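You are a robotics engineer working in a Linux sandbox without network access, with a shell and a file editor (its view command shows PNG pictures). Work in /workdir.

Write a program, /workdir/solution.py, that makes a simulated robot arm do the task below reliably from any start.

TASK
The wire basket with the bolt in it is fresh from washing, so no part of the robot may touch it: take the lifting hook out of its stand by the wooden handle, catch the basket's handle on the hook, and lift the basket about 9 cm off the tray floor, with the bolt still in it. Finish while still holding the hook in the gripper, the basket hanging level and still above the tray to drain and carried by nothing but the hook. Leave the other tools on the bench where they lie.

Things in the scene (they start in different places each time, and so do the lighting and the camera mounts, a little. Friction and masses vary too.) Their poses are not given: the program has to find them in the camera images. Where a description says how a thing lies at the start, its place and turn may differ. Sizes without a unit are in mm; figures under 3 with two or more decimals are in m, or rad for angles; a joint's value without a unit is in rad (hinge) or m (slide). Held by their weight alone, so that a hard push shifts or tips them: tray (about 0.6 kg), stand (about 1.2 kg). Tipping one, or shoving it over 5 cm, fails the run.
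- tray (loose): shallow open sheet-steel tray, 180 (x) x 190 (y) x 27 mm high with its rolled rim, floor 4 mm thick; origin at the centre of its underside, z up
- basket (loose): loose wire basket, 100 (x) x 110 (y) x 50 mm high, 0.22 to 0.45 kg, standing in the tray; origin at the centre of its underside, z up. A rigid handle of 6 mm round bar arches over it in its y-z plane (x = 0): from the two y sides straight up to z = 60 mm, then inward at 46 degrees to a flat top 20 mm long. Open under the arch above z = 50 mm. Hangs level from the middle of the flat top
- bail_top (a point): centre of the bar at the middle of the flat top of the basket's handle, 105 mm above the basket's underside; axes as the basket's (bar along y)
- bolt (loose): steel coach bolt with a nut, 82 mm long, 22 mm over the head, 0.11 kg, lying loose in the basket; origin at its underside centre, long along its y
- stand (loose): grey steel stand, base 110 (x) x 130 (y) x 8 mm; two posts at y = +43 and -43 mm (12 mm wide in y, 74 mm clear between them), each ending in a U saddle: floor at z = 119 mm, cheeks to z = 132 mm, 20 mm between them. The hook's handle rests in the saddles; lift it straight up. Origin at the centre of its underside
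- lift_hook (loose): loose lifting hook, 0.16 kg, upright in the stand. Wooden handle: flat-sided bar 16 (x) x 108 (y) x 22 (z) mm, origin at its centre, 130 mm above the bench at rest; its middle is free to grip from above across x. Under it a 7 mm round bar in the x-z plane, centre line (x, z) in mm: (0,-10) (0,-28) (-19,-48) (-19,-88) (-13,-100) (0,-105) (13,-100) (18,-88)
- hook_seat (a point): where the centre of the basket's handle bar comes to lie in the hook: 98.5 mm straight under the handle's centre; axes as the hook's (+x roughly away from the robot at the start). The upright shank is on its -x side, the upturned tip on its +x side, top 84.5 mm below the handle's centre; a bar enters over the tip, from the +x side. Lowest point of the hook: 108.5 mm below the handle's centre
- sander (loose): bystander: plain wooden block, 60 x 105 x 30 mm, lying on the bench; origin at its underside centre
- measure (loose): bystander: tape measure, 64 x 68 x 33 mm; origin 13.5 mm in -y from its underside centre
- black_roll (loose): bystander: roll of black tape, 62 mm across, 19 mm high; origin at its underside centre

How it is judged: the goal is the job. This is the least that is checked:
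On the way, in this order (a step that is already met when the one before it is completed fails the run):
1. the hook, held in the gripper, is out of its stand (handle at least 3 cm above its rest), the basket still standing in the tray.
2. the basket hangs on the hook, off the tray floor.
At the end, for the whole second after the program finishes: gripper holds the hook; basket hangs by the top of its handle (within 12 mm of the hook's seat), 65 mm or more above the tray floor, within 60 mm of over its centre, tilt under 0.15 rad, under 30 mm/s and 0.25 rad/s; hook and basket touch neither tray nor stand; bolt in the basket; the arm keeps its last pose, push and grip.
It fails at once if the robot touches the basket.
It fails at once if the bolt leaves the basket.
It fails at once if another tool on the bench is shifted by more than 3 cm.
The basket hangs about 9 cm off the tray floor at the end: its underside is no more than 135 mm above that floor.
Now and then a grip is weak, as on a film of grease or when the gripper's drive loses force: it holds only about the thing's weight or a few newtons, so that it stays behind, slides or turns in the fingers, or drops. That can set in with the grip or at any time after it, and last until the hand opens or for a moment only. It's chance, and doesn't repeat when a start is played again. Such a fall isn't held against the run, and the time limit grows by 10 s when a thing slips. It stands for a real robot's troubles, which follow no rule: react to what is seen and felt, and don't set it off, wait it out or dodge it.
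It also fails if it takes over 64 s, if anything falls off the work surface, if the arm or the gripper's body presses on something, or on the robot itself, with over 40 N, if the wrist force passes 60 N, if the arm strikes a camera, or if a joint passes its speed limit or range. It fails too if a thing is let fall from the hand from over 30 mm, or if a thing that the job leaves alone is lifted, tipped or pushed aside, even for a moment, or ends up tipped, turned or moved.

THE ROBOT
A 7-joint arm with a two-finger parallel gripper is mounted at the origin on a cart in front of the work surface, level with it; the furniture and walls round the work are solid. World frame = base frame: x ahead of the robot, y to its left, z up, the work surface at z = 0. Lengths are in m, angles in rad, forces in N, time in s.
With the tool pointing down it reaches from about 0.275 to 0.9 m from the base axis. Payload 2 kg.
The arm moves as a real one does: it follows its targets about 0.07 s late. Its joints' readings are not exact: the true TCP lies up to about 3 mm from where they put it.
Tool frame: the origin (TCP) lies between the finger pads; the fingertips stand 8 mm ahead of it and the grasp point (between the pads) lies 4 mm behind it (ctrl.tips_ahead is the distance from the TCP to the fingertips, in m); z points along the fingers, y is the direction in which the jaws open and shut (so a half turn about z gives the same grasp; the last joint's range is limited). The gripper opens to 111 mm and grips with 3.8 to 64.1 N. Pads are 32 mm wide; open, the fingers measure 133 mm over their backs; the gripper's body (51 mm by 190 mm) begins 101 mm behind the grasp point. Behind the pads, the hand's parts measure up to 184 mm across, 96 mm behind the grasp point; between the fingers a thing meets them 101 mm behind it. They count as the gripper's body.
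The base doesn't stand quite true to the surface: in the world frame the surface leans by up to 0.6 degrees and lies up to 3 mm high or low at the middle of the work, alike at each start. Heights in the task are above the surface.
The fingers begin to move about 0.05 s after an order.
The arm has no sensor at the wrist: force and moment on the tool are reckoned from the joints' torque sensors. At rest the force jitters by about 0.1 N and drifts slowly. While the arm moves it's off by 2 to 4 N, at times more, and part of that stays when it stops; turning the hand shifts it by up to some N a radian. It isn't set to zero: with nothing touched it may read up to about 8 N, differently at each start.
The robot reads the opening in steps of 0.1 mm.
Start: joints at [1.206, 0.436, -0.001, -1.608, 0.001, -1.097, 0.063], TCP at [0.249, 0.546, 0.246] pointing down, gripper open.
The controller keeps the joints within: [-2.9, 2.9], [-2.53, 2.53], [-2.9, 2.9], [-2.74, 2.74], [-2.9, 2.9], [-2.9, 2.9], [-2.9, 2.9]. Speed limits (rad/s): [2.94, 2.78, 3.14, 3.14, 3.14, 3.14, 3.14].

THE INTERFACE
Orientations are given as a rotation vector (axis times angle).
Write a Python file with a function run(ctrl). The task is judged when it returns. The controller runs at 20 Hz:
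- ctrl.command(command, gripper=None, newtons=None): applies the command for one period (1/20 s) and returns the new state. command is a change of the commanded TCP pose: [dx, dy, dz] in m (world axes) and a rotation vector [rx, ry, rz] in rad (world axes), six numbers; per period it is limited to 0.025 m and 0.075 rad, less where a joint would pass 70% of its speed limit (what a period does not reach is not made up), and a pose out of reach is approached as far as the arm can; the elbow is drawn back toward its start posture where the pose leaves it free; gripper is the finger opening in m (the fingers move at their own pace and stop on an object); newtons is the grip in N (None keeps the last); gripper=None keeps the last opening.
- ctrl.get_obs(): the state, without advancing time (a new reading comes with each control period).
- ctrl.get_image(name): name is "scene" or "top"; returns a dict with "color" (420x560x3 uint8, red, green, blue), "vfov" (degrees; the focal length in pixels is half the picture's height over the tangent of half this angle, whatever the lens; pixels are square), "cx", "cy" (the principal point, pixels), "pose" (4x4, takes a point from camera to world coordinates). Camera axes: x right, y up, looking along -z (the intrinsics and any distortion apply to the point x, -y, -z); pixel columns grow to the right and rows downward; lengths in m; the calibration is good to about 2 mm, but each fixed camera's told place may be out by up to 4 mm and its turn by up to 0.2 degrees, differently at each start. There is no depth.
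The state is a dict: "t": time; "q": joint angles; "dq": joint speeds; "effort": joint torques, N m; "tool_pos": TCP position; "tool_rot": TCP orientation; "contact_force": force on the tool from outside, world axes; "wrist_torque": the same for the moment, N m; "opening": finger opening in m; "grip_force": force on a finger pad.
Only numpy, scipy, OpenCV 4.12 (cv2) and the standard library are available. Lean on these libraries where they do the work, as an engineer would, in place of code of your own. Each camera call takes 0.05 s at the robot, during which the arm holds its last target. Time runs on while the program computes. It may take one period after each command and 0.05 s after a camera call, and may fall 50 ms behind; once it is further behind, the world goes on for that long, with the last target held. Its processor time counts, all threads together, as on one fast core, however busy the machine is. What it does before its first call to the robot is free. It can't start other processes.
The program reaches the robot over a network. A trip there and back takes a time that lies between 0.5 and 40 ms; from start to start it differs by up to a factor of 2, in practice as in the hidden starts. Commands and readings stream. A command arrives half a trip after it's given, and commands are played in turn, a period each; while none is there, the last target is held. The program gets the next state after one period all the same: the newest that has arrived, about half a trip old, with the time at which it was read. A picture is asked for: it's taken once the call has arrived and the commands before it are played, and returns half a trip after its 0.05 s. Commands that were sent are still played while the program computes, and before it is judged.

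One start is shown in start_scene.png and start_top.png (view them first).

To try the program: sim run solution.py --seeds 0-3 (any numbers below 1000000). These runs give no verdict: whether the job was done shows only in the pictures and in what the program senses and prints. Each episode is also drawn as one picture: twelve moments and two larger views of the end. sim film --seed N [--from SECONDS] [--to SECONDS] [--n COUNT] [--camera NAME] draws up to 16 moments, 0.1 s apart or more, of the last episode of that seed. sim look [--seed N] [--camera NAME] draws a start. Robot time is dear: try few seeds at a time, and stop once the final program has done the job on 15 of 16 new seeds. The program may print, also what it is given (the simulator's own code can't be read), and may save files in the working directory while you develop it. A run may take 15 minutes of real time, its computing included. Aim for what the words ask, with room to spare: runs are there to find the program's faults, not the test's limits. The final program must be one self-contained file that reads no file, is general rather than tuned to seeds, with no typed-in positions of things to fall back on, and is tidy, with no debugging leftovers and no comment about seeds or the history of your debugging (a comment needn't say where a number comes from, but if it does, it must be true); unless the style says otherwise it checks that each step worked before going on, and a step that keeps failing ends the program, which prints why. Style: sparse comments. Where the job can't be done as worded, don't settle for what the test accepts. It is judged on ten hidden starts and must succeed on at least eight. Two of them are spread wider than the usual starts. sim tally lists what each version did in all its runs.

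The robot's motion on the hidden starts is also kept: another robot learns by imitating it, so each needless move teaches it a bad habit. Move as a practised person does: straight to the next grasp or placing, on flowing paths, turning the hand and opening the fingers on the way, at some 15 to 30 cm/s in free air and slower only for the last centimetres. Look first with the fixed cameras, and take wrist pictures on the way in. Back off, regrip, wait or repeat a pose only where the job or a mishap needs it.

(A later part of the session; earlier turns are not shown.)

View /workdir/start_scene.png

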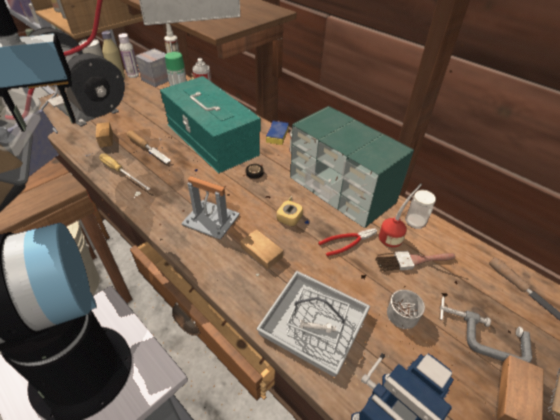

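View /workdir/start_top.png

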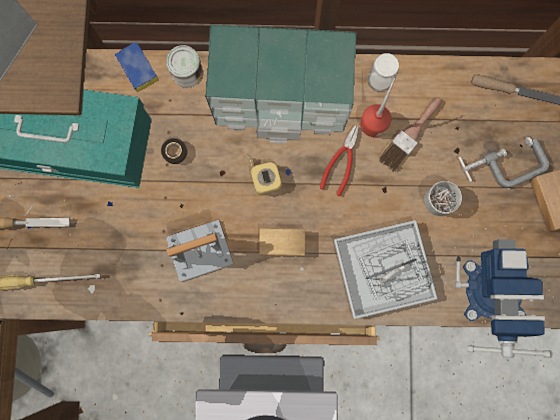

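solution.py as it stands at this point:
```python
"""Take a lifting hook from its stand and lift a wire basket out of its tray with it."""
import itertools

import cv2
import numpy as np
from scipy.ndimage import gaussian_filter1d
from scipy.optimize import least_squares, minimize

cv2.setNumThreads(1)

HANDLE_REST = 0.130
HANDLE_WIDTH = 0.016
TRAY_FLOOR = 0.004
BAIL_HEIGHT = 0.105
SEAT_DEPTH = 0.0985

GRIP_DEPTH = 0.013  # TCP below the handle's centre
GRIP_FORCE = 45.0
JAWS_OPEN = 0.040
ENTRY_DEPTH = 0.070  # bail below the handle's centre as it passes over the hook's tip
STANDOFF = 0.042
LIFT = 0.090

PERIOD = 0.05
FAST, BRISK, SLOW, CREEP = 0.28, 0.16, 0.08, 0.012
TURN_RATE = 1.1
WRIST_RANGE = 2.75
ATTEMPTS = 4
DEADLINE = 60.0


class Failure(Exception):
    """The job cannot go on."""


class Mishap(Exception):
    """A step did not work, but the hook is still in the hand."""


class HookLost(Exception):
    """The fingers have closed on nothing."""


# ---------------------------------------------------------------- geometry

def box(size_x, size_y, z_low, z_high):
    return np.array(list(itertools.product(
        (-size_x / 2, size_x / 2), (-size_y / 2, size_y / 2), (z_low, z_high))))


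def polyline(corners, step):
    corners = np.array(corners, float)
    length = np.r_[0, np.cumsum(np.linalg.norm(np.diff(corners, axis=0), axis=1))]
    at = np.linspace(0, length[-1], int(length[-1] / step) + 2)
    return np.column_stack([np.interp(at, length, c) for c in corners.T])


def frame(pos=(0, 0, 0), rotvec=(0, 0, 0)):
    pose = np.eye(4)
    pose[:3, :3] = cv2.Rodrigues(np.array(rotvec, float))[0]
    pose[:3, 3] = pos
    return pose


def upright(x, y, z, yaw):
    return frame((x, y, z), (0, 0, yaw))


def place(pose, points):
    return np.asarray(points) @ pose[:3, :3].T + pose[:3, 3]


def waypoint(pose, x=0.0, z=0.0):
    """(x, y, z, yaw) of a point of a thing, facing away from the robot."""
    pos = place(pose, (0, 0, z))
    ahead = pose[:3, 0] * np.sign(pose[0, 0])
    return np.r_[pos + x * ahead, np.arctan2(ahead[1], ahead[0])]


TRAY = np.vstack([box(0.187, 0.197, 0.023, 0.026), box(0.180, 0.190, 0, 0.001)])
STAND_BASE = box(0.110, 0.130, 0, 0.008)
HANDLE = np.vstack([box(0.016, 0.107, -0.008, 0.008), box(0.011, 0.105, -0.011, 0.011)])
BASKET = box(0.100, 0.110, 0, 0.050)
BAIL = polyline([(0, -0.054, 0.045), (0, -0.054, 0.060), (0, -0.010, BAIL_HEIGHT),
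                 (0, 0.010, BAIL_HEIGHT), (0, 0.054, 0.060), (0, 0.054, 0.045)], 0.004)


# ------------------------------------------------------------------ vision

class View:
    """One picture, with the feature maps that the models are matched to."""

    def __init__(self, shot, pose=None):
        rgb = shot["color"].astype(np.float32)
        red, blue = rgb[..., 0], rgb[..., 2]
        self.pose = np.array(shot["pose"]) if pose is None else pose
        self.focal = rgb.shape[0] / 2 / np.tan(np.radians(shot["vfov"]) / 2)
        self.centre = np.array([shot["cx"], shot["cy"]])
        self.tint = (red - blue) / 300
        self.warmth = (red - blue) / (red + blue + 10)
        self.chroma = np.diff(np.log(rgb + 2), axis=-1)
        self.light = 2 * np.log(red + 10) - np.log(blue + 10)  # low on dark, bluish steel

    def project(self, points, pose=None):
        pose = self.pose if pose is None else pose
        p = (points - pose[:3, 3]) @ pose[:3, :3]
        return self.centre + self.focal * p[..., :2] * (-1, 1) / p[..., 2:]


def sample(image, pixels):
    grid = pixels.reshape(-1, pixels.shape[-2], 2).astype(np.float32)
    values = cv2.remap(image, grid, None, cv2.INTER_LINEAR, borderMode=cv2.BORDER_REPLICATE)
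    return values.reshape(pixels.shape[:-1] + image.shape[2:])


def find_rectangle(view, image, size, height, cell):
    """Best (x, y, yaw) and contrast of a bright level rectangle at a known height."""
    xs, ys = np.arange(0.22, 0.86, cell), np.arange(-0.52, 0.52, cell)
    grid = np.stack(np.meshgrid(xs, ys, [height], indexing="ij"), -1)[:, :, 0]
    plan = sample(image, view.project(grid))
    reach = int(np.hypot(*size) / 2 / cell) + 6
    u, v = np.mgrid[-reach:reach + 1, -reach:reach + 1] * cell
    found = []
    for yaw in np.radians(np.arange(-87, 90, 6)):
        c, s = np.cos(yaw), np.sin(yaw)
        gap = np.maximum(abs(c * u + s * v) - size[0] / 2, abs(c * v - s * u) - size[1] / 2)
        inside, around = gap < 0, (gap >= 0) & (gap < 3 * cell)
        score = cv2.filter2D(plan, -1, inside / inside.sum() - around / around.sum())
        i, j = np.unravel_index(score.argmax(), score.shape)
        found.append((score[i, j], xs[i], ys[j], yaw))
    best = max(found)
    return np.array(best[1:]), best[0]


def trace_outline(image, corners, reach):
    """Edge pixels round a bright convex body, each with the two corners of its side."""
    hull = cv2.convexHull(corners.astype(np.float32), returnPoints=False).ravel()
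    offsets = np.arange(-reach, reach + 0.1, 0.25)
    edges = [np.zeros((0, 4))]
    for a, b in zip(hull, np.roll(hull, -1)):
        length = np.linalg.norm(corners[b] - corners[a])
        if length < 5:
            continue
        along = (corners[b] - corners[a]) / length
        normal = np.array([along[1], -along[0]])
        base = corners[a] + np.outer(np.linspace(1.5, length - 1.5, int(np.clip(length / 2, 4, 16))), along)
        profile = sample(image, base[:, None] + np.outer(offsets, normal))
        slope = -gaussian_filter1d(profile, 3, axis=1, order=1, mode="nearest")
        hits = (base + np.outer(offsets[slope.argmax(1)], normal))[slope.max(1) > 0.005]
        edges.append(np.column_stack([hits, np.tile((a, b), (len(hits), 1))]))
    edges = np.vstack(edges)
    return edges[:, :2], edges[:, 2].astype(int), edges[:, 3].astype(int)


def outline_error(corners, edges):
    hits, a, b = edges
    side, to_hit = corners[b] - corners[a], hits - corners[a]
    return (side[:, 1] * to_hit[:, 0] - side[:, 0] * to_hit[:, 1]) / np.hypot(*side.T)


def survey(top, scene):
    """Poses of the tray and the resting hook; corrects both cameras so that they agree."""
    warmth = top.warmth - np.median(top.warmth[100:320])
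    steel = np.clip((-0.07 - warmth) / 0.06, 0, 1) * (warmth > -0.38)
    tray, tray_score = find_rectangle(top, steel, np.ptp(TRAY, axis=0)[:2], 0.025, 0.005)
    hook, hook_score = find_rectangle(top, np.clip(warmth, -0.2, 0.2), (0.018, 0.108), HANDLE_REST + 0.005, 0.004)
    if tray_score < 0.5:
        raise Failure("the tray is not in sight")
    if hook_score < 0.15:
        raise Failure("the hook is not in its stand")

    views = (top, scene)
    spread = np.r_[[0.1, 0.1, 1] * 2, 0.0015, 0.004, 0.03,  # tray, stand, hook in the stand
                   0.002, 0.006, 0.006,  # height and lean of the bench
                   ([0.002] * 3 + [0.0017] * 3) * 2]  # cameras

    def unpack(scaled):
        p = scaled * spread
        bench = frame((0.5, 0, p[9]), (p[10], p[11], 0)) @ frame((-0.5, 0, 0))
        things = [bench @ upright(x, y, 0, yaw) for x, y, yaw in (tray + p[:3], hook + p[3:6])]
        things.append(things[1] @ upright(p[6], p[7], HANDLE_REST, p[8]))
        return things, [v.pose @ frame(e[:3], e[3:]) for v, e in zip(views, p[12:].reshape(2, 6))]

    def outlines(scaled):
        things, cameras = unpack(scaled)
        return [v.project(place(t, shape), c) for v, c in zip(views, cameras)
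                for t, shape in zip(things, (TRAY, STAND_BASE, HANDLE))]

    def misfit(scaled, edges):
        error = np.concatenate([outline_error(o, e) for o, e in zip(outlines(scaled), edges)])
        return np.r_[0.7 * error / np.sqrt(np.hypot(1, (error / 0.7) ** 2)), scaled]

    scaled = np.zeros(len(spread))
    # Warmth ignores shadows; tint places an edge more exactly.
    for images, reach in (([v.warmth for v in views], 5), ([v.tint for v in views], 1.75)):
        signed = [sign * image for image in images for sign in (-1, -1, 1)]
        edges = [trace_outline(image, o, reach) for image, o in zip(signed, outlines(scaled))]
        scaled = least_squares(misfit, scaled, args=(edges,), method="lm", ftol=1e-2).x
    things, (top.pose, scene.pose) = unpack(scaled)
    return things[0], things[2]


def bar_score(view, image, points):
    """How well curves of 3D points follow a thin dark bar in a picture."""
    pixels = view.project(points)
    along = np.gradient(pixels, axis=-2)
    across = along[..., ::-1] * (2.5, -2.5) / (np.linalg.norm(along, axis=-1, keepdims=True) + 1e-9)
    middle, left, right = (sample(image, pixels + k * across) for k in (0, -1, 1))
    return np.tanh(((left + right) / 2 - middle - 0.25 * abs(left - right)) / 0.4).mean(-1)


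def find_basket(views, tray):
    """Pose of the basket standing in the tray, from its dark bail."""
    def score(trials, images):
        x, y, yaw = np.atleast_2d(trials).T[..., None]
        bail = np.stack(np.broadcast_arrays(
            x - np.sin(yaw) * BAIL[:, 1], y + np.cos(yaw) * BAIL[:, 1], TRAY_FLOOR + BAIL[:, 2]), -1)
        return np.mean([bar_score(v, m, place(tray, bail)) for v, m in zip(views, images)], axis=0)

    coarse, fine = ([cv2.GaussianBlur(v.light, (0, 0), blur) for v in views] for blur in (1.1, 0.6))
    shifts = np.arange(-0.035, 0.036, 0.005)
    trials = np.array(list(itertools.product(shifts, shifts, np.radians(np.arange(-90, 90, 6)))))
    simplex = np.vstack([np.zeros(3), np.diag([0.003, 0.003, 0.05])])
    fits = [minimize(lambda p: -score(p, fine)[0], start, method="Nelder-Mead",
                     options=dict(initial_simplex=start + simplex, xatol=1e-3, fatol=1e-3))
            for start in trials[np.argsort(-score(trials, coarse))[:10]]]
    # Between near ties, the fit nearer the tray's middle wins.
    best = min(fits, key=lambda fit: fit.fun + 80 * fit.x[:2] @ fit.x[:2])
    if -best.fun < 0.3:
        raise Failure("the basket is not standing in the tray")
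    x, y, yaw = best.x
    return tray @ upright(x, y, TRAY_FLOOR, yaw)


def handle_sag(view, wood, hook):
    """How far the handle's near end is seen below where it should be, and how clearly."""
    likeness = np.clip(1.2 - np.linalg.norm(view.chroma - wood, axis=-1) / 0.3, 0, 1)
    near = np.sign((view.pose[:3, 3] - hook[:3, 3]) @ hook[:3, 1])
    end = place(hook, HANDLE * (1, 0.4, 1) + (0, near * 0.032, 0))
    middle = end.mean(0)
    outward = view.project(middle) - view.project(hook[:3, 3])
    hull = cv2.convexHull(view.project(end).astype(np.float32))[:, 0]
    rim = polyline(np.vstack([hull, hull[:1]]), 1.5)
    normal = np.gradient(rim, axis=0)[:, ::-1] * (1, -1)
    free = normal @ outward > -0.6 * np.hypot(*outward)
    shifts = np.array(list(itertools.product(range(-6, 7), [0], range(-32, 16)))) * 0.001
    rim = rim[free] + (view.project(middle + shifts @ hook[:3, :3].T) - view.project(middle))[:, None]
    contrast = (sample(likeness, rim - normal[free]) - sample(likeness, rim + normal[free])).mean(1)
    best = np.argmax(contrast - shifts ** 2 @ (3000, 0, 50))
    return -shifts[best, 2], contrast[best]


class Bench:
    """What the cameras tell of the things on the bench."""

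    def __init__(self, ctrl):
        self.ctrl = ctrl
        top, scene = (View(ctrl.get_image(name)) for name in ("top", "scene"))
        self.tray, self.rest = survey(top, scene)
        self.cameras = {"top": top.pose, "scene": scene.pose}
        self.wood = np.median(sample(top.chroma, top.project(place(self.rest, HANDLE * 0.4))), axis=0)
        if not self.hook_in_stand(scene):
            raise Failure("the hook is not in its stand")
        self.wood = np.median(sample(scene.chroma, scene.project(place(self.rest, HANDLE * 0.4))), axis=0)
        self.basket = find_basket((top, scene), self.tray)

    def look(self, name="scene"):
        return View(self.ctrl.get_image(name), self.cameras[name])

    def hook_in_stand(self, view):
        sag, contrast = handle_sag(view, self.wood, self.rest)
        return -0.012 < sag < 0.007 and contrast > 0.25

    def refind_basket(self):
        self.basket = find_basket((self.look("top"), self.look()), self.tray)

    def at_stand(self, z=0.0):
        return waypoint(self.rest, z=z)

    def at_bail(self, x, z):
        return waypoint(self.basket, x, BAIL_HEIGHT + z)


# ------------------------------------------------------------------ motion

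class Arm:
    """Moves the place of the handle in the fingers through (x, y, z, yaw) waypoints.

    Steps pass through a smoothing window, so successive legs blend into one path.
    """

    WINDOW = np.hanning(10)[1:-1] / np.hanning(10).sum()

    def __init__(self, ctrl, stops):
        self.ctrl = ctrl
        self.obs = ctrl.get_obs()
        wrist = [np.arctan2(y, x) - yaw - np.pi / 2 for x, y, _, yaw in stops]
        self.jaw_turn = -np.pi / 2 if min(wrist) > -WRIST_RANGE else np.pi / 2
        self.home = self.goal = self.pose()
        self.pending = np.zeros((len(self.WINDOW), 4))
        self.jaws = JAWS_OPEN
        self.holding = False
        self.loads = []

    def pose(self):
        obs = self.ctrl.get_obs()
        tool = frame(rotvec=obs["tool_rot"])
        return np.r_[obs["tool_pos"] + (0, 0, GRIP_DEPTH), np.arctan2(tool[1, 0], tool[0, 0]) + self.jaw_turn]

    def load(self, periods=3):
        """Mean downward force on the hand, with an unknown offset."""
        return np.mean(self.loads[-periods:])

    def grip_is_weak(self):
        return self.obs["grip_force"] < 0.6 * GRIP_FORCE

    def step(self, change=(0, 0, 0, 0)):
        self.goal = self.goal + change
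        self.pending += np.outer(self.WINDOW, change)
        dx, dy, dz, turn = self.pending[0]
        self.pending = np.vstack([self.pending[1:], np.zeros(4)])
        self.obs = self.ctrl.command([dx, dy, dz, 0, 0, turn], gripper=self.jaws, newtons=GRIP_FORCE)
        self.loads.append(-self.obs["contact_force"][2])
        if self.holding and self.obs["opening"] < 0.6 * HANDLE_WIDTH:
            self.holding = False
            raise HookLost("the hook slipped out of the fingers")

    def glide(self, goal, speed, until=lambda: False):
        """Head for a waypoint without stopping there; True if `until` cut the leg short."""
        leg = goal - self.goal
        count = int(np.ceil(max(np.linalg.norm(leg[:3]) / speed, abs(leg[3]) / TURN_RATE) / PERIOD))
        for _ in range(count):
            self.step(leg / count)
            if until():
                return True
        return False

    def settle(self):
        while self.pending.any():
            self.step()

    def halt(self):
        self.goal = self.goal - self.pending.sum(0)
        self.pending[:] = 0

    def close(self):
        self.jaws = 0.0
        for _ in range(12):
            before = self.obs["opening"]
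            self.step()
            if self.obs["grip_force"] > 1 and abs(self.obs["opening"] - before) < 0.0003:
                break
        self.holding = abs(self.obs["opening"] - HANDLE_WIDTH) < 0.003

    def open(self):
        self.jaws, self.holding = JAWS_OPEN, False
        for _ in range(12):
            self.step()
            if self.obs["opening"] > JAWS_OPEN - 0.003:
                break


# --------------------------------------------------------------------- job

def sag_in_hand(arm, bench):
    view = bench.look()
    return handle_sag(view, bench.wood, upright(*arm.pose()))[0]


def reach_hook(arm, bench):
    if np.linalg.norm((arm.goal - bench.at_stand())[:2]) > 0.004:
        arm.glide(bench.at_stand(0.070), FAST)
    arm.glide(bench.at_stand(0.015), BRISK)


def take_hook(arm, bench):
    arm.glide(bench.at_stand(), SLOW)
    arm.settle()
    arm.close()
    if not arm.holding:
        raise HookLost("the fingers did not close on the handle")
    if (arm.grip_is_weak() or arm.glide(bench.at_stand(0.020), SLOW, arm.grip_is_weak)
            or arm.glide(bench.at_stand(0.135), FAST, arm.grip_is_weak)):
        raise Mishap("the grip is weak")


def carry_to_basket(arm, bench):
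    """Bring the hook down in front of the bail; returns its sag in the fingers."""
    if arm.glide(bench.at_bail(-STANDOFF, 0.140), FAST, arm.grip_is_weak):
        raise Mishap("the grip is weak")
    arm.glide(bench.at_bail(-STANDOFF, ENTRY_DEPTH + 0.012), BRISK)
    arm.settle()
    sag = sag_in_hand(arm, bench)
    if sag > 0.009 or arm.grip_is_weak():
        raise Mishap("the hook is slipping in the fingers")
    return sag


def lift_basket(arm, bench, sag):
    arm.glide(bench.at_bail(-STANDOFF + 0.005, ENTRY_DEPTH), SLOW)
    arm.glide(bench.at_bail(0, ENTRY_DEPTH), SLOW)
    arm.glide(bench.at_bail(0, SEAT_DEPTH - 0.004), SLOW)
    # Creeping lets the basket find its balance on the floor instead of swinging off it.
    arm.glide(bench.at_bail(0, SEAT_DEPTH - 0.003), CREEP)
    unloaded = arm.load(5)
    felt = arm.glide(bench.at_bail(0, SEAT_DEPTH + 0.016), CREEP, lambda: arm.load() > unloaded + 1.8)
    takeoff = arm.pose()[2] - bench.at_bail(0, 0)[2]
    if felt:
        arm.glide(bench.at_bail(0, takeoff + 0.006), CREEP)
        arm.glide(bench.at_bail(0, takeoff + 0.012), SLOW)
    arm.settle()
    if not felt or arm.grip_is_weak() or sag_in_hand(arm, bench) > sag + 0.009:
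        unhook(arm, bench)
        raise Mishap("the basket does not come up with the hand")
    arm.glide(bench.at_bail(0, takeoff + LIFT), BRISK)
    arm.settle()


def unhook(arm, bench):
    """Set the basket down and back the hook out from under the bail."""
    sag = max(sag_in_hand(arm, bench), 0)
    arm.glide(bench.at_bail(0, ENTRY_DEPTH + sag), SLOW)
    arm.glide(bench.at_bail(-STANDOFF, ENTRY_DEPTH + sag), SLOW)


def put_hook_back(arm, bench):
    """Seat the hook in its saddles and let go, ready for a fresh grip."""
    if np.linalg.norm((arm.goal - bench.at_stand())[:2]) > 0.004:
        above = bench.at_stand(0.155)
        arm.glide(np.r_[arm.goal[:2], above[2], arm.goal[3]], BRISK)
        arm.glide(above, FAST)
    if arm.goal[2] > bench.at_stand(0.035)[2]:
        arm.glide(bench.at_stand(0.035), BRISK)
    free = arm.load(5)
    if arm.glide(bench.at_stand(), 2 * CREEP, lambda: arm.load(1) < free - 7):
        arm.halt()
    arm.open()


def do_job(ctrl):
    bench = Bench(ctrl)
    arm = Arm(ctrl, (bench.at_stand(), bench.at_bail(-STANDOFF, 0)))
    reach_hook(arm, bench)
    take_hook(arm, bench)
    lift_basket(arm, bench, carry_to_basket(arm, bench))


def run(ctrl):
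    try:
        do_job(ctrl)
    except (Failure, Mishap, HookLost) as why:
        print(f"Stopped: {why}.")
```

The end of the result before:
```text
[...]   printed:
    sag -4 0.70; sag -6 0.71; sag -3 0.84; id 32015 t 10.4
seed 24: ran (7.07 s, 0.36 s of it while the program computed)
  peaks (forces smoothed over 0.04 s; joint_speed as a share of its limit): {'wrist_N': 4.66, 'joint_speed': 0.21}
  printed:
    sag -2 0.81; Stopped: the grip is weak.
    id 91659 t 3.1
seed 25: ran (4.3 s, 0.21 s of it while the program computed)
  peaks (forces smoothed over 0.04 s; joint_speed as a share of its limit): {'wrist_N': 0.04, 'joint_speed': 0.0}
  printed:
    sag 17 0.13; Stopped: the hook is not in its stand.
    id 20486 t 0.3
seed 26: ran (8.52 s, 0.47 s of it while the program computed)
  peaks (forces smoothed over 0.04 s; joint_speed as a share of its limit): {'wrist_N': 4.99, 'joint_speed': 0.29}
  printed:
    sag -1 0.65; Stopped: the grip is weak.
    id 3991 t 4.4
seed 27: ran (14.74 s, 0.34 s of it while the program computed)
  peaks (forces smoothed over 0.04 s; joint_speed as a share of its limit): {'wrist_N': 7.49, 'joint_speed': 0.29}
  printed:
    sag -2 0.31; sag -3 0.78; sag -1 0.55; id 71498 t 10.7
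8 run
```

```bash
cd /workdir; cat > t7.py <<'E'
import pickle,glob
from solution import *
np.set_printoptions(linewidth=220,suppress=True,legacy='1.25')
for k in (33050,91659,3991,60157):
    log,S,n=pickle.load(open(f'data/s{k}.pkl','rb'))
    O=log+[s[2] for s in S[n:]]; i=np.argmax([o['grip_force']>1 for o in O])
    print(k,[(round(o['t'],2),round(o['grip_force'],1),round(o['opening']*1e3,1),round(o['tool_pos'][2],3)) for p,o in zip(O[i-1:],O[i:]) if abs(p['grip_force']-o['grip_force'])>.3 or p['opening']!=o['opening']])
rows=[]
for k in (33050,91659,3991,60157,20486):
    log,S,n=pickle.load(open(f'data/s{k}.pkl','rb'))
    V=[View(s[1]) for s in S[:2]]; T,H=survey(*V); row=[]
    print(k,[np.median(sample(v.chroma, v.project(place(H, HANDLE * 0.4))), axis=0) for v in V])
    for j in (1,2,3,n+10,-2):
        o=S[j][2]; t=frame(rotvec=o['tool_rot']); P=upright(*(o['tool_pos']+[0,0,GRIP_DEPTH]),np.arctan2(t[1,0],t[0,0])-np.pi/2) if j!=1 and log else H
        v=V[1]; c=v.project(P[:3,3]-[0,0,.03])
        im=cv2.resize(cv2.getRectSubPix(S[j][1]['color'],(90,90),tuple(c)),None,fx=4,fy=4,interpolation=cv2.INTER_CUBIC)
        cv2.polylines(im,[cv2.convexHull(((v.project(place(P,HANDLE))-c)*4+180).astype(np.int32))],True,(0,255,0)); row.append(im)
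    rows.append(np.hstack(row))
cv2.imwrite('a.png',np.vstack(rows)[...,::-1])
for k in (60157,86385,32015,71498):
    log,S,n=pickle.load(open(f'data/s{k}.pkl','rb'))
    v=View(S[1][1]); o=log[-1]; t=frame(rotvec=o['tool_rot']); P=upright(*(o['tool_pos']+[0,0,GRIP_DEPTH-SEAT_DEPTH-BAIL_HEIGHT]),np.arctan2(t[1,0],t[0,0])-np.pi/2)
    G=[cv2.cvtColor(s[1]['color'],7) for s in S[n:-1]]
    m=np.zeros_like(G[0]); cv2.fillConvexPoly(m,cv2.convexHull(v.project(place(P,box(.1,.11,0,.01))).astype(np.int32)),1)
    p=cv2.goodFeaturesToTrack(G[0],30,.05,4,mask=m)
    D=np.array([np.median((cv2.calcOpticalFlowPyrLK(G[0],g,p,None,winSize=(11,11),maxLevel=1)[0]-p)[:,0],0) for g in G])*np.linalg.norm(P[:3,3]-v.pose[:3,3])/v.focal*1e3
    print(k,len(p),S[-2][2]['t']-S[n][2]['t']);print(D.T.round(1))
E
python3 t7.py
```

View /workdir/a.png

```text
33050 [(2.91, 44.9, 15.7, 0.118)]
91659 [(2.87, 44.9, 15.7, 0.117), (3.02, 35.2, 15.7, 0.117), (3.07, 21.3, 15.9, 0.117), (3.12, 20.1, 15.9, 0.118)]
3991 [(4.19, 3.0, 22.1, 0.117), (4.24, 45.0, 15.7, 0.117), (4.44, 26.8, 15.9, 0.118), (4.49, 23.2, 15.9, 0.118), (4.54, 22.8, 15.9, 0.119)]
60157 [(3.04, 45.0, 15.7, 0.12), (5.94, 33.7, 15.9, 0.208), (5.99, 15.7, 16.0, 0.201), (6.04, 14.3, 16.0, 0.194), (6.09, 45.0, 15.9, 0.188)]
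33050 [array([-0.31380326, -0.3872233 ], dtype=float32), array([-0.41895622, -0.39384592], dtype=float32)]
91659 [array([-0.27547073, -0.4145121 ], dtype=float32), array([-0.32409433, -0.42104745], dtype=float32)]
3991 [array([-0.24521054, -0.3909925 ], dtype=float32), array([-0.32865214, -0.43004954], dtype=float32)]
60157 [array([-0.31263006, -0.38770443], dtype=float32), array([-0.39227647, -0.38768938], dtype=float32)]
20486 [array([-0.25900328, -0.35122037], dtype=float32), array([-0.3858593 , -0.41176847], dtype=float32)]
60157 30 2.6083
[[ 0.  -1.1 -2.7 -4.1 -5.4 -6.1 -5.9 -4.9 -3.3 -2.  -1.2 -1.  -1.5 -2.7 -3.9 -5.4 -5.9 -5.9 -5.4 -4.1 -2.9 -1.7 -1.4 -1.6 -2.4 -3.5 -4.7 -5.4 -5.8 -5.6 -4.7 -3.4 -2.5 -1.7 -1.7 -2.4 -3.2 -4.1 -5.2 -5.5 -5.5 -5.  -4.
  -2.9 -2.2 -2.  -2.3 -2.9 -3.8 -4.6]
 [ 0.   0.7  1.6  2.7  3.1  3.4  3.6  3.3  2.3  1.6  1.3  1.3  1.5  2.1  2.8  3.4  3.8  3.7  3.3  2.7  1.9  1.5  1.3  1.6  2.1  2.7  3.2  3.4  3.7  3.4  2.8  1.9  1.6  1.2  1.4  1.9  2.4  2.9  3.3  3.4  3.3  3.   2.2
   1.6  1.5  1.5  1.8  2.1  2.7  3.3]]
86385 27 2.6084000000000014
[[ 0.  -1.  -2.8 -5.2 -6.3 -6.7 -6.1 -4.5 -3.  -1.2 -0.1  0.  -1.  -2.1 -4.2 -5.8 -6.4 -6.2 -5.3 -4.2 -1.9 -0.8 -0.  -0.4 -1.6 -3.5 -4.6 -5.9 -6.3 -5.4 -4.5 -3.3 -1.4 -0.8 -0.4 -1.4 -2.8 -4.2 -5.2 -5.8 -5.5 -4.8 -4.
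  -2.3 -1.  -0.8 -1.1 -1.9 -3.7 -4.9]
 [ 0.   0.5  1.6  2.6  3.5  3.9  4.   3.7  2.9  2.2  1.6  1.4  1.5  2.4  3.   3.6  4.1  4.2  4.   3.6  2.7  2.2  1.7  1.4  2.1  3.1  3.3  3.8  4.   4.   3.9  3.1  2.5  2.1  1.8  2.   2.5  2.9  3.7  3.9  4.   3.9  3.5
   2.9  2.4  2.2  2.1  2.1  2.8  3.2]]
32015 30 2.5584000000000007
[[ 0.  -0.5 -1.2 -2.3 -3.  -3.4 -3.2 -3.  -2.2 -1.5 -0.7 -0.4 -0.6 -1.  -1.9 -2.6 -3.2 -3.3 -3.4 -2.7 -2.1 -1.6 -0.8 -0.7 -0.9 -1.4 -2.1 -2.6 -3.1 -3.2 -2.8 -2.5 -2.  -1.4 -1.1 -1.1 -1.2 -1.8 -2.4 -2.7 -2.9 -2.9 -2.6
  -2.2 -1.8 -1.5 -1.  -1.2 -1.5 -2. ]
 [ 0.   0.5  1.   1.4  1.6  1.6  1.7  1.6  1.5  1.4  1.1  1.1  1.2  1.8  1.8  2.   2.3  2.2  2.   1.7  1.7  1.5  1.   1.3  1.4  1.8  2.   1.9  2.3  2.2  2.   1.7  1.8  1.6  1.3  1.4  1.5  1.6  1.9  2.1  2.2  2.2  2.
   1.9  1.8  1.5  1.6  1.6  1.7  1.7]]
71498 30 2.6334
[[ 0.  -0.1 -0.8 -1.6 -2.8 -3.2 -3.2 -2.8 -1.9 -1.2 -0.6 -0.1 -0.3 -0.7 -1.4 -2.3 -2.9 -3.1 -2.8 -2.1 -1.5 -0.9 -0.5 -0.4 -0.6 -1.1 -2.  -2.7 -3.  -2.8 -2.4 -1.7 -1.  -0.8 -0.7 -0.8 -1.1 -1.8 -2.3 -2.7 -2.7 -2.3 -1.9
  -1.2 -0.8 -0.8 -0.8 -1.1 -1.7 -2. ]
 [ 0.   0.4  1.1  1.6  1.9  1.9  2.   1.9  1.7  1.2  1.3  1.2  1.4  1.9  2.4  2.3  2.4  2.4  2.1  2.3  1.7  1.4  1.4  1.4  1.8  2.   2.3  2.5  2.4  2.4  2.   1.8  1.7  1.5  1.5  1.6  1.8  2.1  2.1  2.2  2.3  2.1  2.2
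   1.8  1.7  1.6  1.7  1.8  1.7  2.2]]
```

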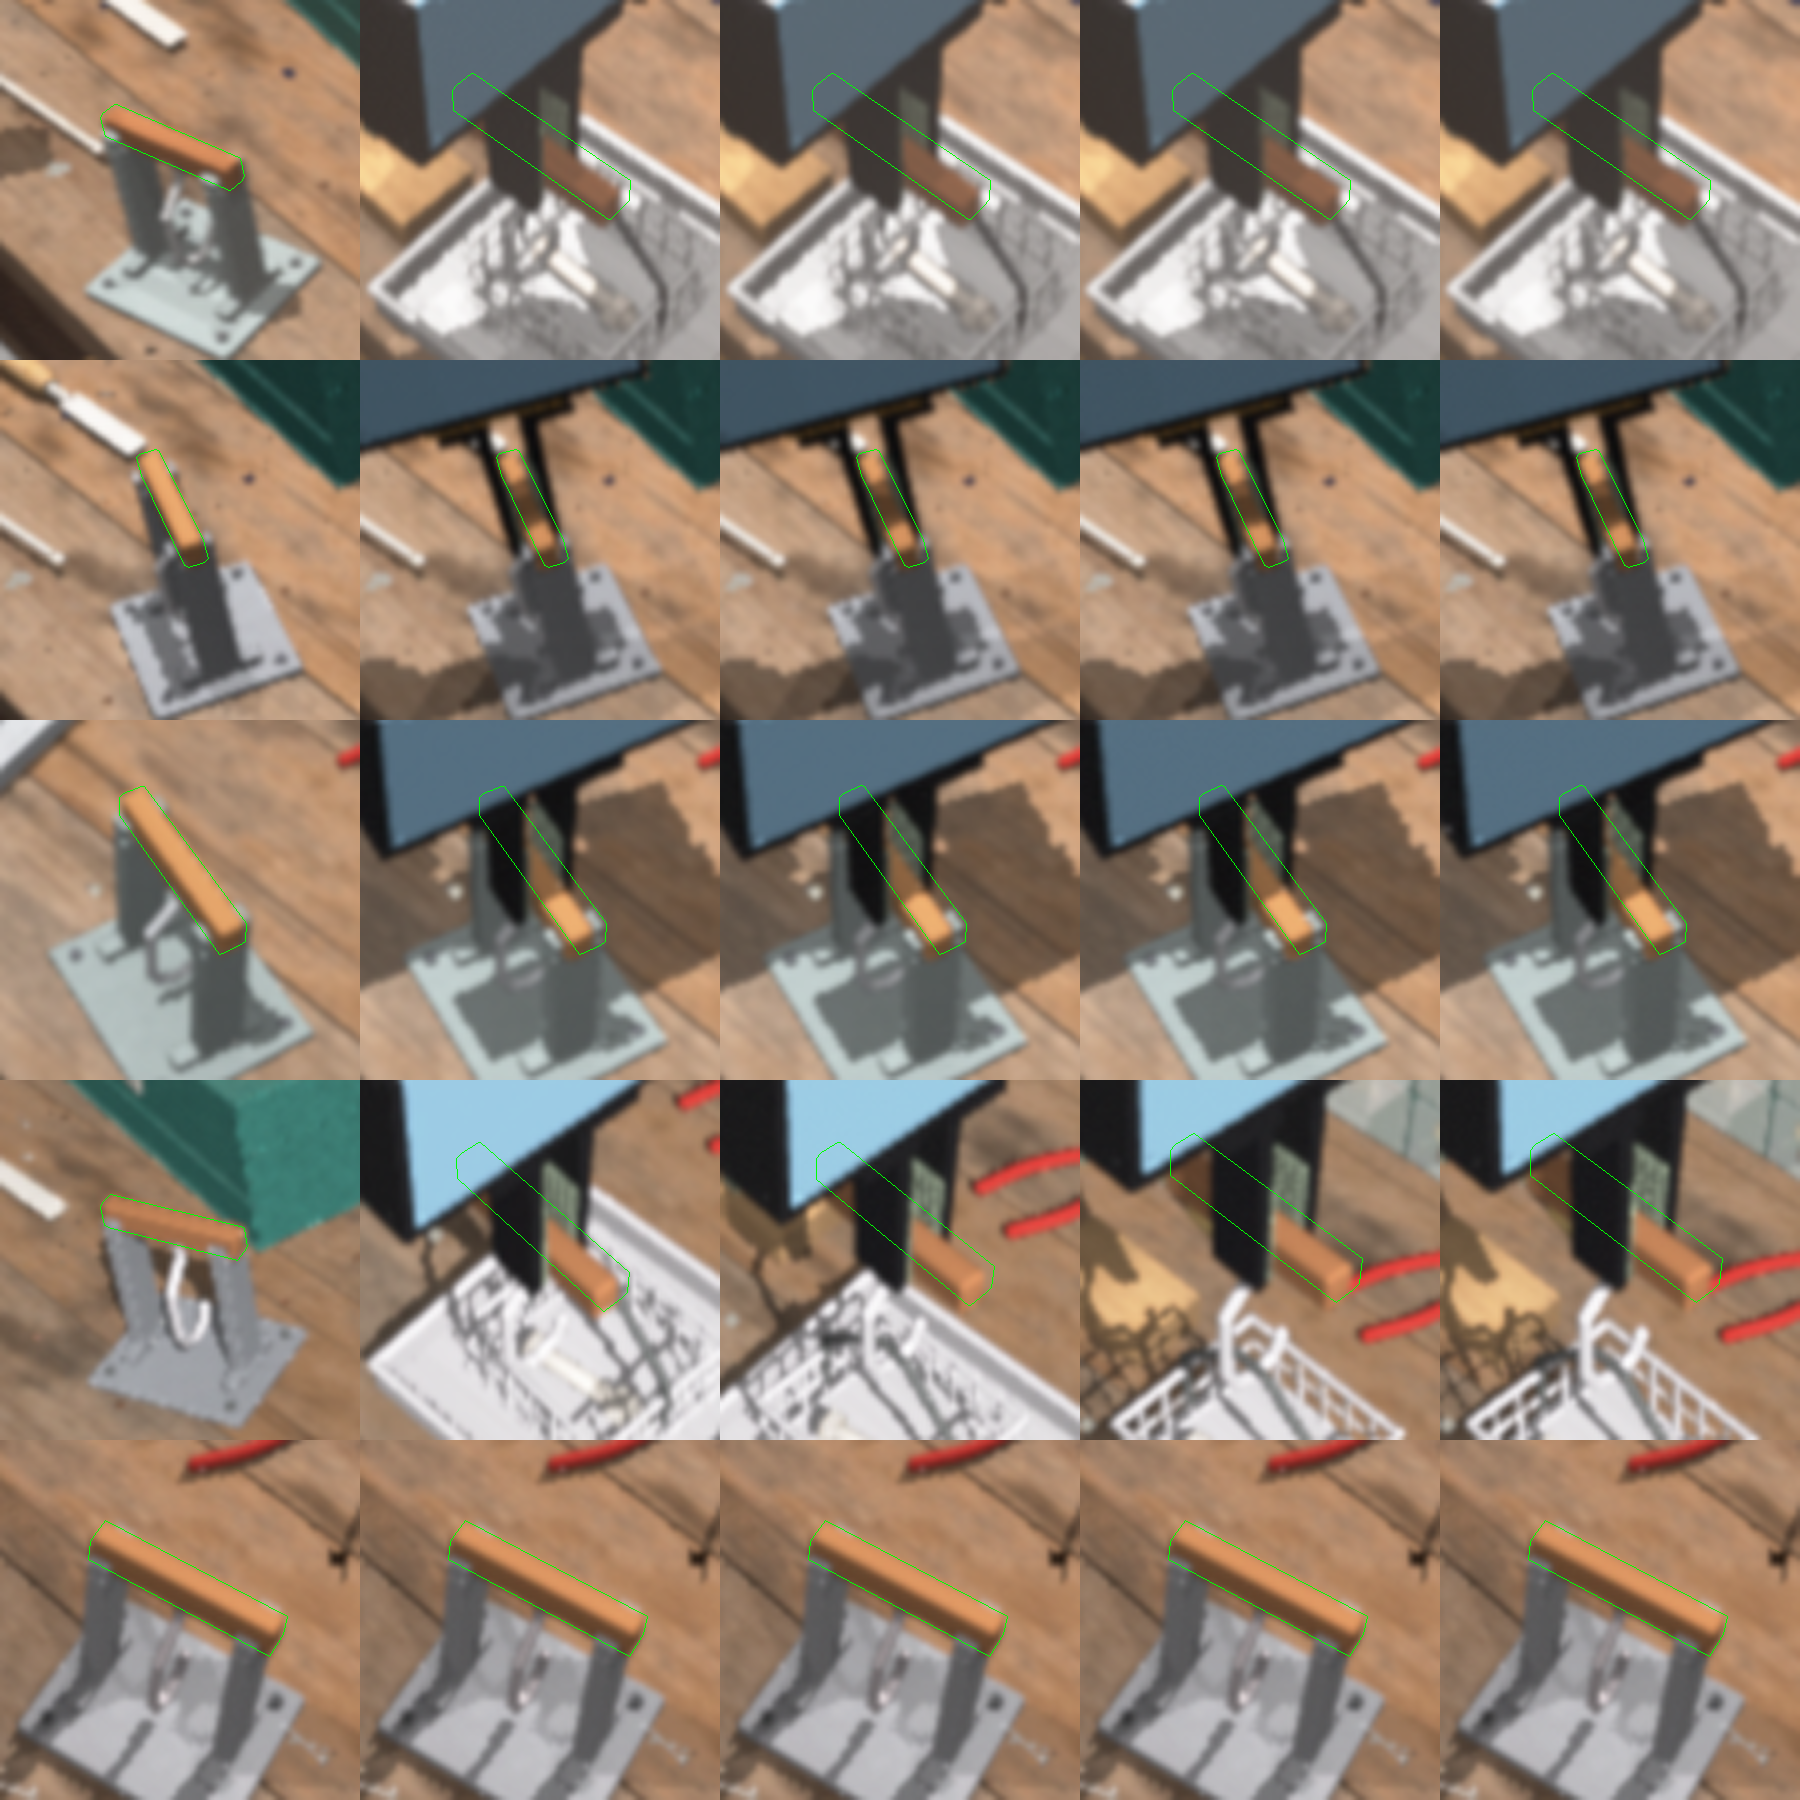

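```bash
cd /workdir; python3 - <<'E'
s=open('solution.py').read()
def rep(a,b):
    global s
    assert a in s,a
    s=s.replace(a,b)
rep("        self.chroma = np.diff(np.log(rgb + 2), axis=-1)\n","        self.orange = np.log(np.maximum(np.minimum(red / (green + 2), green / (blue + 2)), 1))\n")
rep("red, blue = rgb[..., 0], rgb[..., 2]","red, green, blue = cv2.split(rgb)")
rep("handle_sag(view, wood, hook)","handle_sag(view, hook)")
rep("    likeness = np.clip(1.2 - np.linalg.norm(view.chroma - wood, axis=-1) / 0.3, 0, 1)\n","")
rep("    contrast = (sample(likeness, rim - normal[free]) - sample(likeness, rim + normal[free])).mean(1)\n",
"    inside, outside = (sample(view.orange, rim + k * normal[free]) for k in (-1.3, 0.7))\n    contrast = np.tanh((inside - outside) / 0.12).mean(1)\n")
a=s.index("        self.wood = np.median(sample(top"); b=s.index("        self.basket = find_basket((top")
s=s[:a]+s[b:]
rep("view, self.wood, self.rest","view, self.rest")
rep("BASKET = box(0.100, 0.110, 0, 0.050)","BASKET_FLOOR = box(0.100, 0.110, 0, 0.010)")
rep("LIFT = 0.090\n","LIFT = 0.090\nSWING_PERIOD = 0.6\nSWING_LIMIT = 0.0012\n")
rep("< 0.6 * GRIP_FORCE","< 0.85 * GRIP_FORCE")
rep("class Bench:",'''def bail_match(view, basket):
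    """Best score of a bail near that of a basket at the given pose."""
    top = np.array([0, 0, BAIL_HEIGHT])
    shifts = np.array(list(itertools.product(np.arange(-4, 5) * 0.002, repeat=3)))
    image = cv2.GaussianBlur(view.light, (0, 0), 0.6)
    return max(bar_score(view, image, place(basket @ frame(top, (0, pitch, 0)), BAIL - top) + shifts[:, None]).max()
               for pitch in (-0.06, 0, 0.06))


def swing_amplitude(view, pictures, basket):
    """How far the floor of the hanging basket swings in a run of pictures."""
    greys = [cv2.cvtColor(p, cv2.COLOR_RGB2GRAY) for p in pictures]
    mask = np.zeros_like(greys[0])
    cv2.fillConvexPoly(mask, cv2.convexHull(view.project(place(basket, BASKET_FLOOR)).astype(np.int32)), 1)
    corners = cv2.goodFeaturesToTrack(greys[0], 30, 0.03, 4, mask=mask)
    if corners is None:
        raise Failure("the hanging basket is not in sight")
    tracks = [cv2.calcOpticalFlowPyrLK(greys[0], g, corners, None, winSize=(11, 11), maxLevel=1)[0] for g in greys]
    pixels = np.percentile(np.sqrt(2 * np.var(tracks, axis=0).sum(-1)), 65)
    return pixels * np.linalg.norm(basket[:3, 3] - view.pose[:3, 3]) / view.focal


class Bench:''')
s=s[:s.index("def sag_in_hand")]+'''def sag_in_hand(arm, bench):
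    view = bench.look()
    return handle_sag(view, upright(*arm.pose()))[0]


def over_stand(arm, bench):
    return np.linalg.norm((arm.goal - bench.at_stand())[:2]) < 0.004


def take_hook(arm, bench):
    if not over_stand(arm, bench):
        arm.glide(bench.at_stand(0.070), FAST)
    if arm.goal[2] > bench.at_stand(0.015)[2]:
        arm.glide(bench.at_stand(0.015), BRISK)
    arm.glide(bench.at_stand(), SLOW)
    arm.settle()
    arm.close()
    arm.glide(bench.at_stand(0.020), SLOW)
    arm.glide(bench.at_stand(0.135), FAST)


def catch_bail(arm, bench):
    arm.glide(bench.at_bail(-STANDOFF, 0.140), FAST)
    arm.glide(bench.at_bail(-STANDOFF, ENTRY_DEPTH + 0.008), BRISK)
    arm.settle()
    if sag_in_hand(arm, bench) > 0.011:
        raise Mishap("the hook has slid in the fingers")
    arm.glide(bench.at_bail(-STANDOFF + 0.008, ENTRY_DEPTH), SLOW)
    arm.glide(bench.at_bail(0, ENTRY_DEPTH), SLOW)
    arm.glide(bench.at_bail(0, SEAT_DEPTH - 0.004), SLOW)


def lift_basket(arm, bench):
    # Creeping lets the basket find its balance on the floor instead of swinging off it.
    arm.glide(bench.at_bail(0, SEAT_DEPTH - 0.003), CREEP)
    unloaded = arm.load(5)
    if not arm.glide(bench.at_bail(0, SEAT_DEPTH + 0.016), CREEP, lambda: arm.load(3) > unloaded + 1.8):
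        raise Mishap("the basket's weight did not come onto the hook")
    top = arm.pose()[2] + LIFT
    sag = sag_in_hand(arm, bench)
    for slide in (0.004, 0.008):
        arm.glide(arm.goal + (0, 0, 0.006, 0), CREEP)
        if sag_in_hand(arm, bench) < sag + slide:
            break
    else:
        raise Mishap("the hook slides under the basket's weight")
    # Speeding up and slowing down over one swing period each leaves no swing.
    ramp = np.ones(round(SWING_PERIOD / PERIOD))
    for rise in np.convolve(ramp, ramp) / len(ramp) ** 2 * (top - arm.goal[2]):
        arm.step((0, 0, rise, 0))
    arm.settle()


def check_hanging(arm, bench):
    """Watch the basket until it hangs still under the hook."""
    basket = upright(*arm.goal) @ frame((0, 0, -SEAT_DEPTH - BAIL_HEIGHT))
    view = bench.look()
    if bail_match(view, basket) < 0.2:
        raise Mishap("the basket is not seen on the hook")
    pictures, count = [], round(SWING_PERIOD / PERIOD)
    while len(pictures) < count or swing_amplitude(view, pictures[-count:], basket) > SWING_LIMIT:
        pictures.append(bench.ctrl.get_image("scene")["color"])
        arm.check()


def put_hook_back(arm, bench):
    """Set the basket down, unhook it, and seat the hook in its stand for a fresh grip."""
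    if not over_stand(arm, bench):
        if np.linalg.norm((arm.goal - bench.at_bail(0, 0))[:2]) < STANDOFF - 0.005 and arm.hooking:
            sag = max(sag_in_hand(arm, bench), 0)
            arm.glide(np.r_[arm.goal[:2], bench.at_bail(0, ENTRY_DEPTH + sag)[2:]], SLOW)
            arm.glide(bench.at_bail(-STANDOFF, ENTRY_DEPTH + sag), SLOW)
        above = bench.at_stand(0.155)
        arm.glide(np.r_[arm.goal[:2], above[2], arm.goal[3]], BRISK)
        arm.glide(above, FAST)
    if arm.goal[2] > bench.at_stand(0.035)[2]:
        arm.glide(bench.at_stand(0.035), BRISK)
    free = arm.load(5)
    if (arm.pose()[2] < bench.at_stand(0.004)[2]
            or arm.glide(bench.at_stand(), 2 * CREEP, lambda: arm.load(1) < free - 7)):
        arm.halt()
    arm.settle()
    arm.open()


def refind_hook(arm, bench):
    """The bench as it is after the hook has left the fingers."""
    arm.open()
    arm.settle()
    if over_stand(arm, bench) and bench.hook_in_stand():
        return bench
    arm.glide(np.r_[arm.goal[:2], arm.home[2], arm.goal[3]], FAST)
    arm.glide(arm.home, FAST)
    arm.settle()
    bench = Bench(arm.ctrl)
    if not bench.hook_in_stand():
        raise Failure("the hook has fallen where it cannot be gripped upright")
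    return bench


def do_job(ctrl):
    bench = Bench(ctrl)
    arm = Arm(ctrl, (bench.at_stand(), bench.at_bail(-STANDOFF, 0)))
    for attempt in range(ATTEMPTS):
        try:
            try:
                take_hook(arm, bench)
                catch_bail(arm, bench)
                lift_basket(arm, bench)
                check_hanging(arm, bench)
                return
            except Mishap as mishap:
                print(f"Putting the hook back: {mishap}.")
                put_hook_back(arm, bench)
        except HookLost as loss:
            print(f"Looking for the hook: {loss}.")
            bench = refind_hook(arm, bench)
    raise Failure(f"no success in {ATTEMPTS} attempts")


def run(ctrl):
    try:
        do_job(ctrl)
        print("The basket hangs still on the hook.")
    except Failure as failure:
        print(f"Stopped: {failure}.")
'''
# split carrying from the hooked phase
rep('''def catch_bail(arm, bench):
''','''def carry_to_basket(arm, bench):
''')
rep('''    arm.glide(bench.at_bail(-STANDOFF + 0.008''','''

def catch_bail(arm, bench):
    arm.glide(bench.at_bail(-STANDOFF + 0.008''')
a=s.index("def put_hook_back"); b=s.index("        above = bench.at_stand(0.155)")
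s=s[:a]+'''def unhook(arm, bench):
    """Set the basket down and back the hook out from under the bail."""
    arm.settle()
    depth = ENTRY_DEPTH + max(sag_in_hand(arm, bench), 0)
    arm.glide(np.r_[arm.goal[:2], bench.at_bail(0, depth)[2:]], SLOW)
    arm.glide(bench.at_bail(-STANDOFF, depth), SLOW)


def hang_basket(arm, bench):
    bench.basket_touched = True
    try:
        catch_bail(arm, bench)
        lift_basket(arm, bench)
        check_hanging(arm, bench)
    except Mishap:
        arm.needs_firm_grip = False
        unhook(arm, bench)
        raise


def put_hook_back(arm, bench):
    """Seat the hook in its stand and let go, ready for a fresh grip."""
    arm.needs_firm_grip = False
    if not over_stand(arm, bench):
'''+s[b:]
rep('''                catch_bail(arm, bench)
                lift_basket(arm, bench)
                check_hanging(arm, bench)
''','''                carry_to_basket(arm, bench)
                hang_basket(arm, bench)
''')
rep("                put_hook_back(arm, bench)\n","                put_hook_back(arm, bench)\n                bench.refind_basket()\n")
rep("for attempt in","for _ in")
rep('''        self.basket = find_basket((top, scene), self.tray)
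''','''        self.basket = find_basket((top, scene), self.tray)
        self.basket_touched = False
''')
rep('''        self.basket = find_basket((self.look("top"), self.look()), self.tray)
''','''        if self.basket_touched:
            self.basket = find_basket((self.look("top"), self.look()), self.tray)
            self.basket_touched = False
''')
rep('''hook_in_stand(self, view):
        sag, contrast = handle_sag(view,''','''hook_in_stand(self):
        sag, contrast = handle_sag(self.look(),''')
a=s.index("    def grip_is_weak"); b=s.index("    def step(")
s=s[:a]+'''    def check(self):
        obs = self.ctrl.get_obs()
        if obs["t"] > DEADLINE:
            raise Failure("time has run out")
        if self.holding and obs["opening"] < 0.6 * HANDLE_WIDTH:
            raise HookLost("it slipped out of the fingers")
        if self.holding and self.needs_firm_grip and obs["grip_force"] < 0.85 * GRIP_FORCE:
            raise Mishap("the grip is weak")

'''+s[b:]
rep('''        if self.holding and self.obs["opening"] < 0.6 * HANDLE_WIDTH:
            self.holding = False
            raise HookLost("the hook slipped out of the fingers")
''',"        self.check()\n")
rep("        self.holding = False\n        self.loads","        self.holding = self.needs_firm_grip = False\n        self.loads")
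rep('''        self.holding = abs(self.obs["opening"] - HANDLE_WIDTH) < 0.003
''','''        if abs(self.obs["opening"] - HANDLE_WIDTH) > 0.003:
            raise HookLost("the fingers did not close on its handle")
        self.holding = self.needs_firm_grip = True
''')
rep("periods=3","periods")
open('solution.py','w').write(s)
E
cat > t8.py <<'E'
import pickle,glob
from solution import *
def hand(o,d):
    t=frame(rotvec=o['tool_rot']); return upright(*(o['tool_pos']+[0,0,d]),np.arctan2(t[1,0],t[0,0])-np.pi/2)
for f in sorted(glob.glob('data/[rs]*.pkl')):
    D=pickle.load(open(f,'rb'))
    if f[5]=='r': V=[View(s) for s in D[1][0][2:]]; L=[(D[1][i][3],hand(D[1][i][1],.006)) for i in (4,5,-1)]
    else: V=[View(s[1]) for s in D[1][:2]]; L=[(D[1][i][1],hand(D[1][i][2],.013)) for i in (2,3,-2)]
    T,H=survey(*V); B=find_basket(V,T); fm=lambda r:"%3.0f %.2f"%(r[0]*1e3,r[1])
    W=[(View(s,V[1].pose),h) for s,h in L]; hb=W[-1][1]@frame((0,0,-.2035))
    print(f[5:11],'rest',fm(handle_sag(V[1],H)),'empty',fm(handle_sag(W[0][0],H)),[fm(handle_sag(v,h)) for v,h in W],'hang %.2f not %.2f'%(bail_match(W[-1][0],hb),bail_match(V[1],hb)),(np.linalg.inv(T)@B)[:2,3].round(4))
E
python3 t8.py
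```

```text
r16497 rest  -2 0.92 empty -15 0.39 [' -3 0.98', ' -2 0.99', ' -1 0.71'] hang 0.83 not 0.13 [ 0.0083 -0.0131]
r4703. rest  -2 0.94 empty  -0 0.00 [' -4 0.95', ' -2 0.92', ' -3 0.67'] hang 0.74 not 0.01 [-0.0093 -0.0031]
r486.p rest  -3 0.91 empty -11 0.47 [' -0 0.99', ' -2 0.91', ' -0 0.87'] hang 0.76 not 0.05 [0.0099 0.01  ]
r49351 rest  -3 0.88 empty -12 0.44 [' -3 0.97', '  1 0.90', ' -0 0.69'] hang 0.78 not -0.00 [ 0.0065 -0.0085]
r49664 rest  -3 0.89 empty -15 0.11 [' -3 0.87', ' -4 0.94', ' -2 0.99'] hang 0.22 not 0.01 [ 0.003  -0.0002]
r5678. rest  -2 0.98 empty -14 0.45 [' -0 0.96', '  1 0.86', '  3 0.80'] hang 0.78 not -0.05 [-0.0115  0.0047]
r61920 rest  -4 0.81 empty  -0 0.00 ['  2 0.95', '  1 0.89', '  2 0.69'] hang 0.54 not 0.05 [0.0018 0.0055]
r79791 rest  -1 0.85 empty   2 0.07 [' -0 0.92', ' -0 0.90', '  2 0.99'] hang 0.72 not 0.01 [-0.0126 -0.0089]
r83049 rest  -3 0.76 empty   3 0.03 [' -2 0.79', ' -3 0.92', ' -4 0.96'] hang 0.22 not 0.03 [0.0102 0.0092]
r85692 rest  -4 0.86 empty  -9 0.19 [' -1 0.87', ' -2 0.86', '  1 0.99'] hang 0.68 not 0.16 [0.0113 0.0045]
r99042 rest  -1 0.95 empty -12 0.43 [' -3 0.98', ' -2 0.89', ' -1 0.84'] hang 0.77 not 0.04 [ 0.0113 -0.0059]
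r99884 rest  -1 0.88 empty -15 0.45 [' -1 0.96', ' -0 0.88', ' -0 0.62'] hang 0.58 not -0.04 [0.0095 0.0034]
s20486 rest  -1 0.71 empty  -1 0.71 [' -0 0.00', ' -0 0.00', ' -0 0.00'] hang -0.11 not -0.11 [-0.0078  0.0042]
s32015 rest  -2 0.93 empty -15 0.11 ['-15 0.85', ' -0 0.92', ' -0 0.99'] hang 0.37 not 0.05 [-0.0016 -0.0049]
s33050 rest  -4 0.87 empty -15 0.18 ['  3 0.84', '  2 0.86', '  3 0.84'] hang 0.04 not 0.07 [0.0014 0.0014]
s3991. rest  -2 0.89 empty  -0 0.94 ['  1 0.94', '  2 0.94', '  1 0.94'] hang 0.06 not 0.06 [-0.0082  0.0001]
s60157 rest  -2 0.91 empty  -8 0.26 ['  4 0.94', '  5 0.80', '  4 0.80'] hang 0.62 not -0.00 [-0.0011  0.0035]
s71498 rest  -3 0.74 empty -15 0.02 [' -0 0.92', ' -0 0.76', '  1 0.98'] hang 0.70 not 0.02 [ 0.008  -0.0078]
s86385 rest  -2 0.85 empty -15 0.26 [' -4 0.86', ' -4 0.74', ' -2 0.98'] hang 0.68 not 0.03 [ 0.004  -0.0077]
s91659 rest  -0 0.93 empty  -1 0.98 [' -0 0.98', ' -0 0.97', ' -0 0.97'] hang 0.07 not 0.11 [0.0074 0.0044]
```

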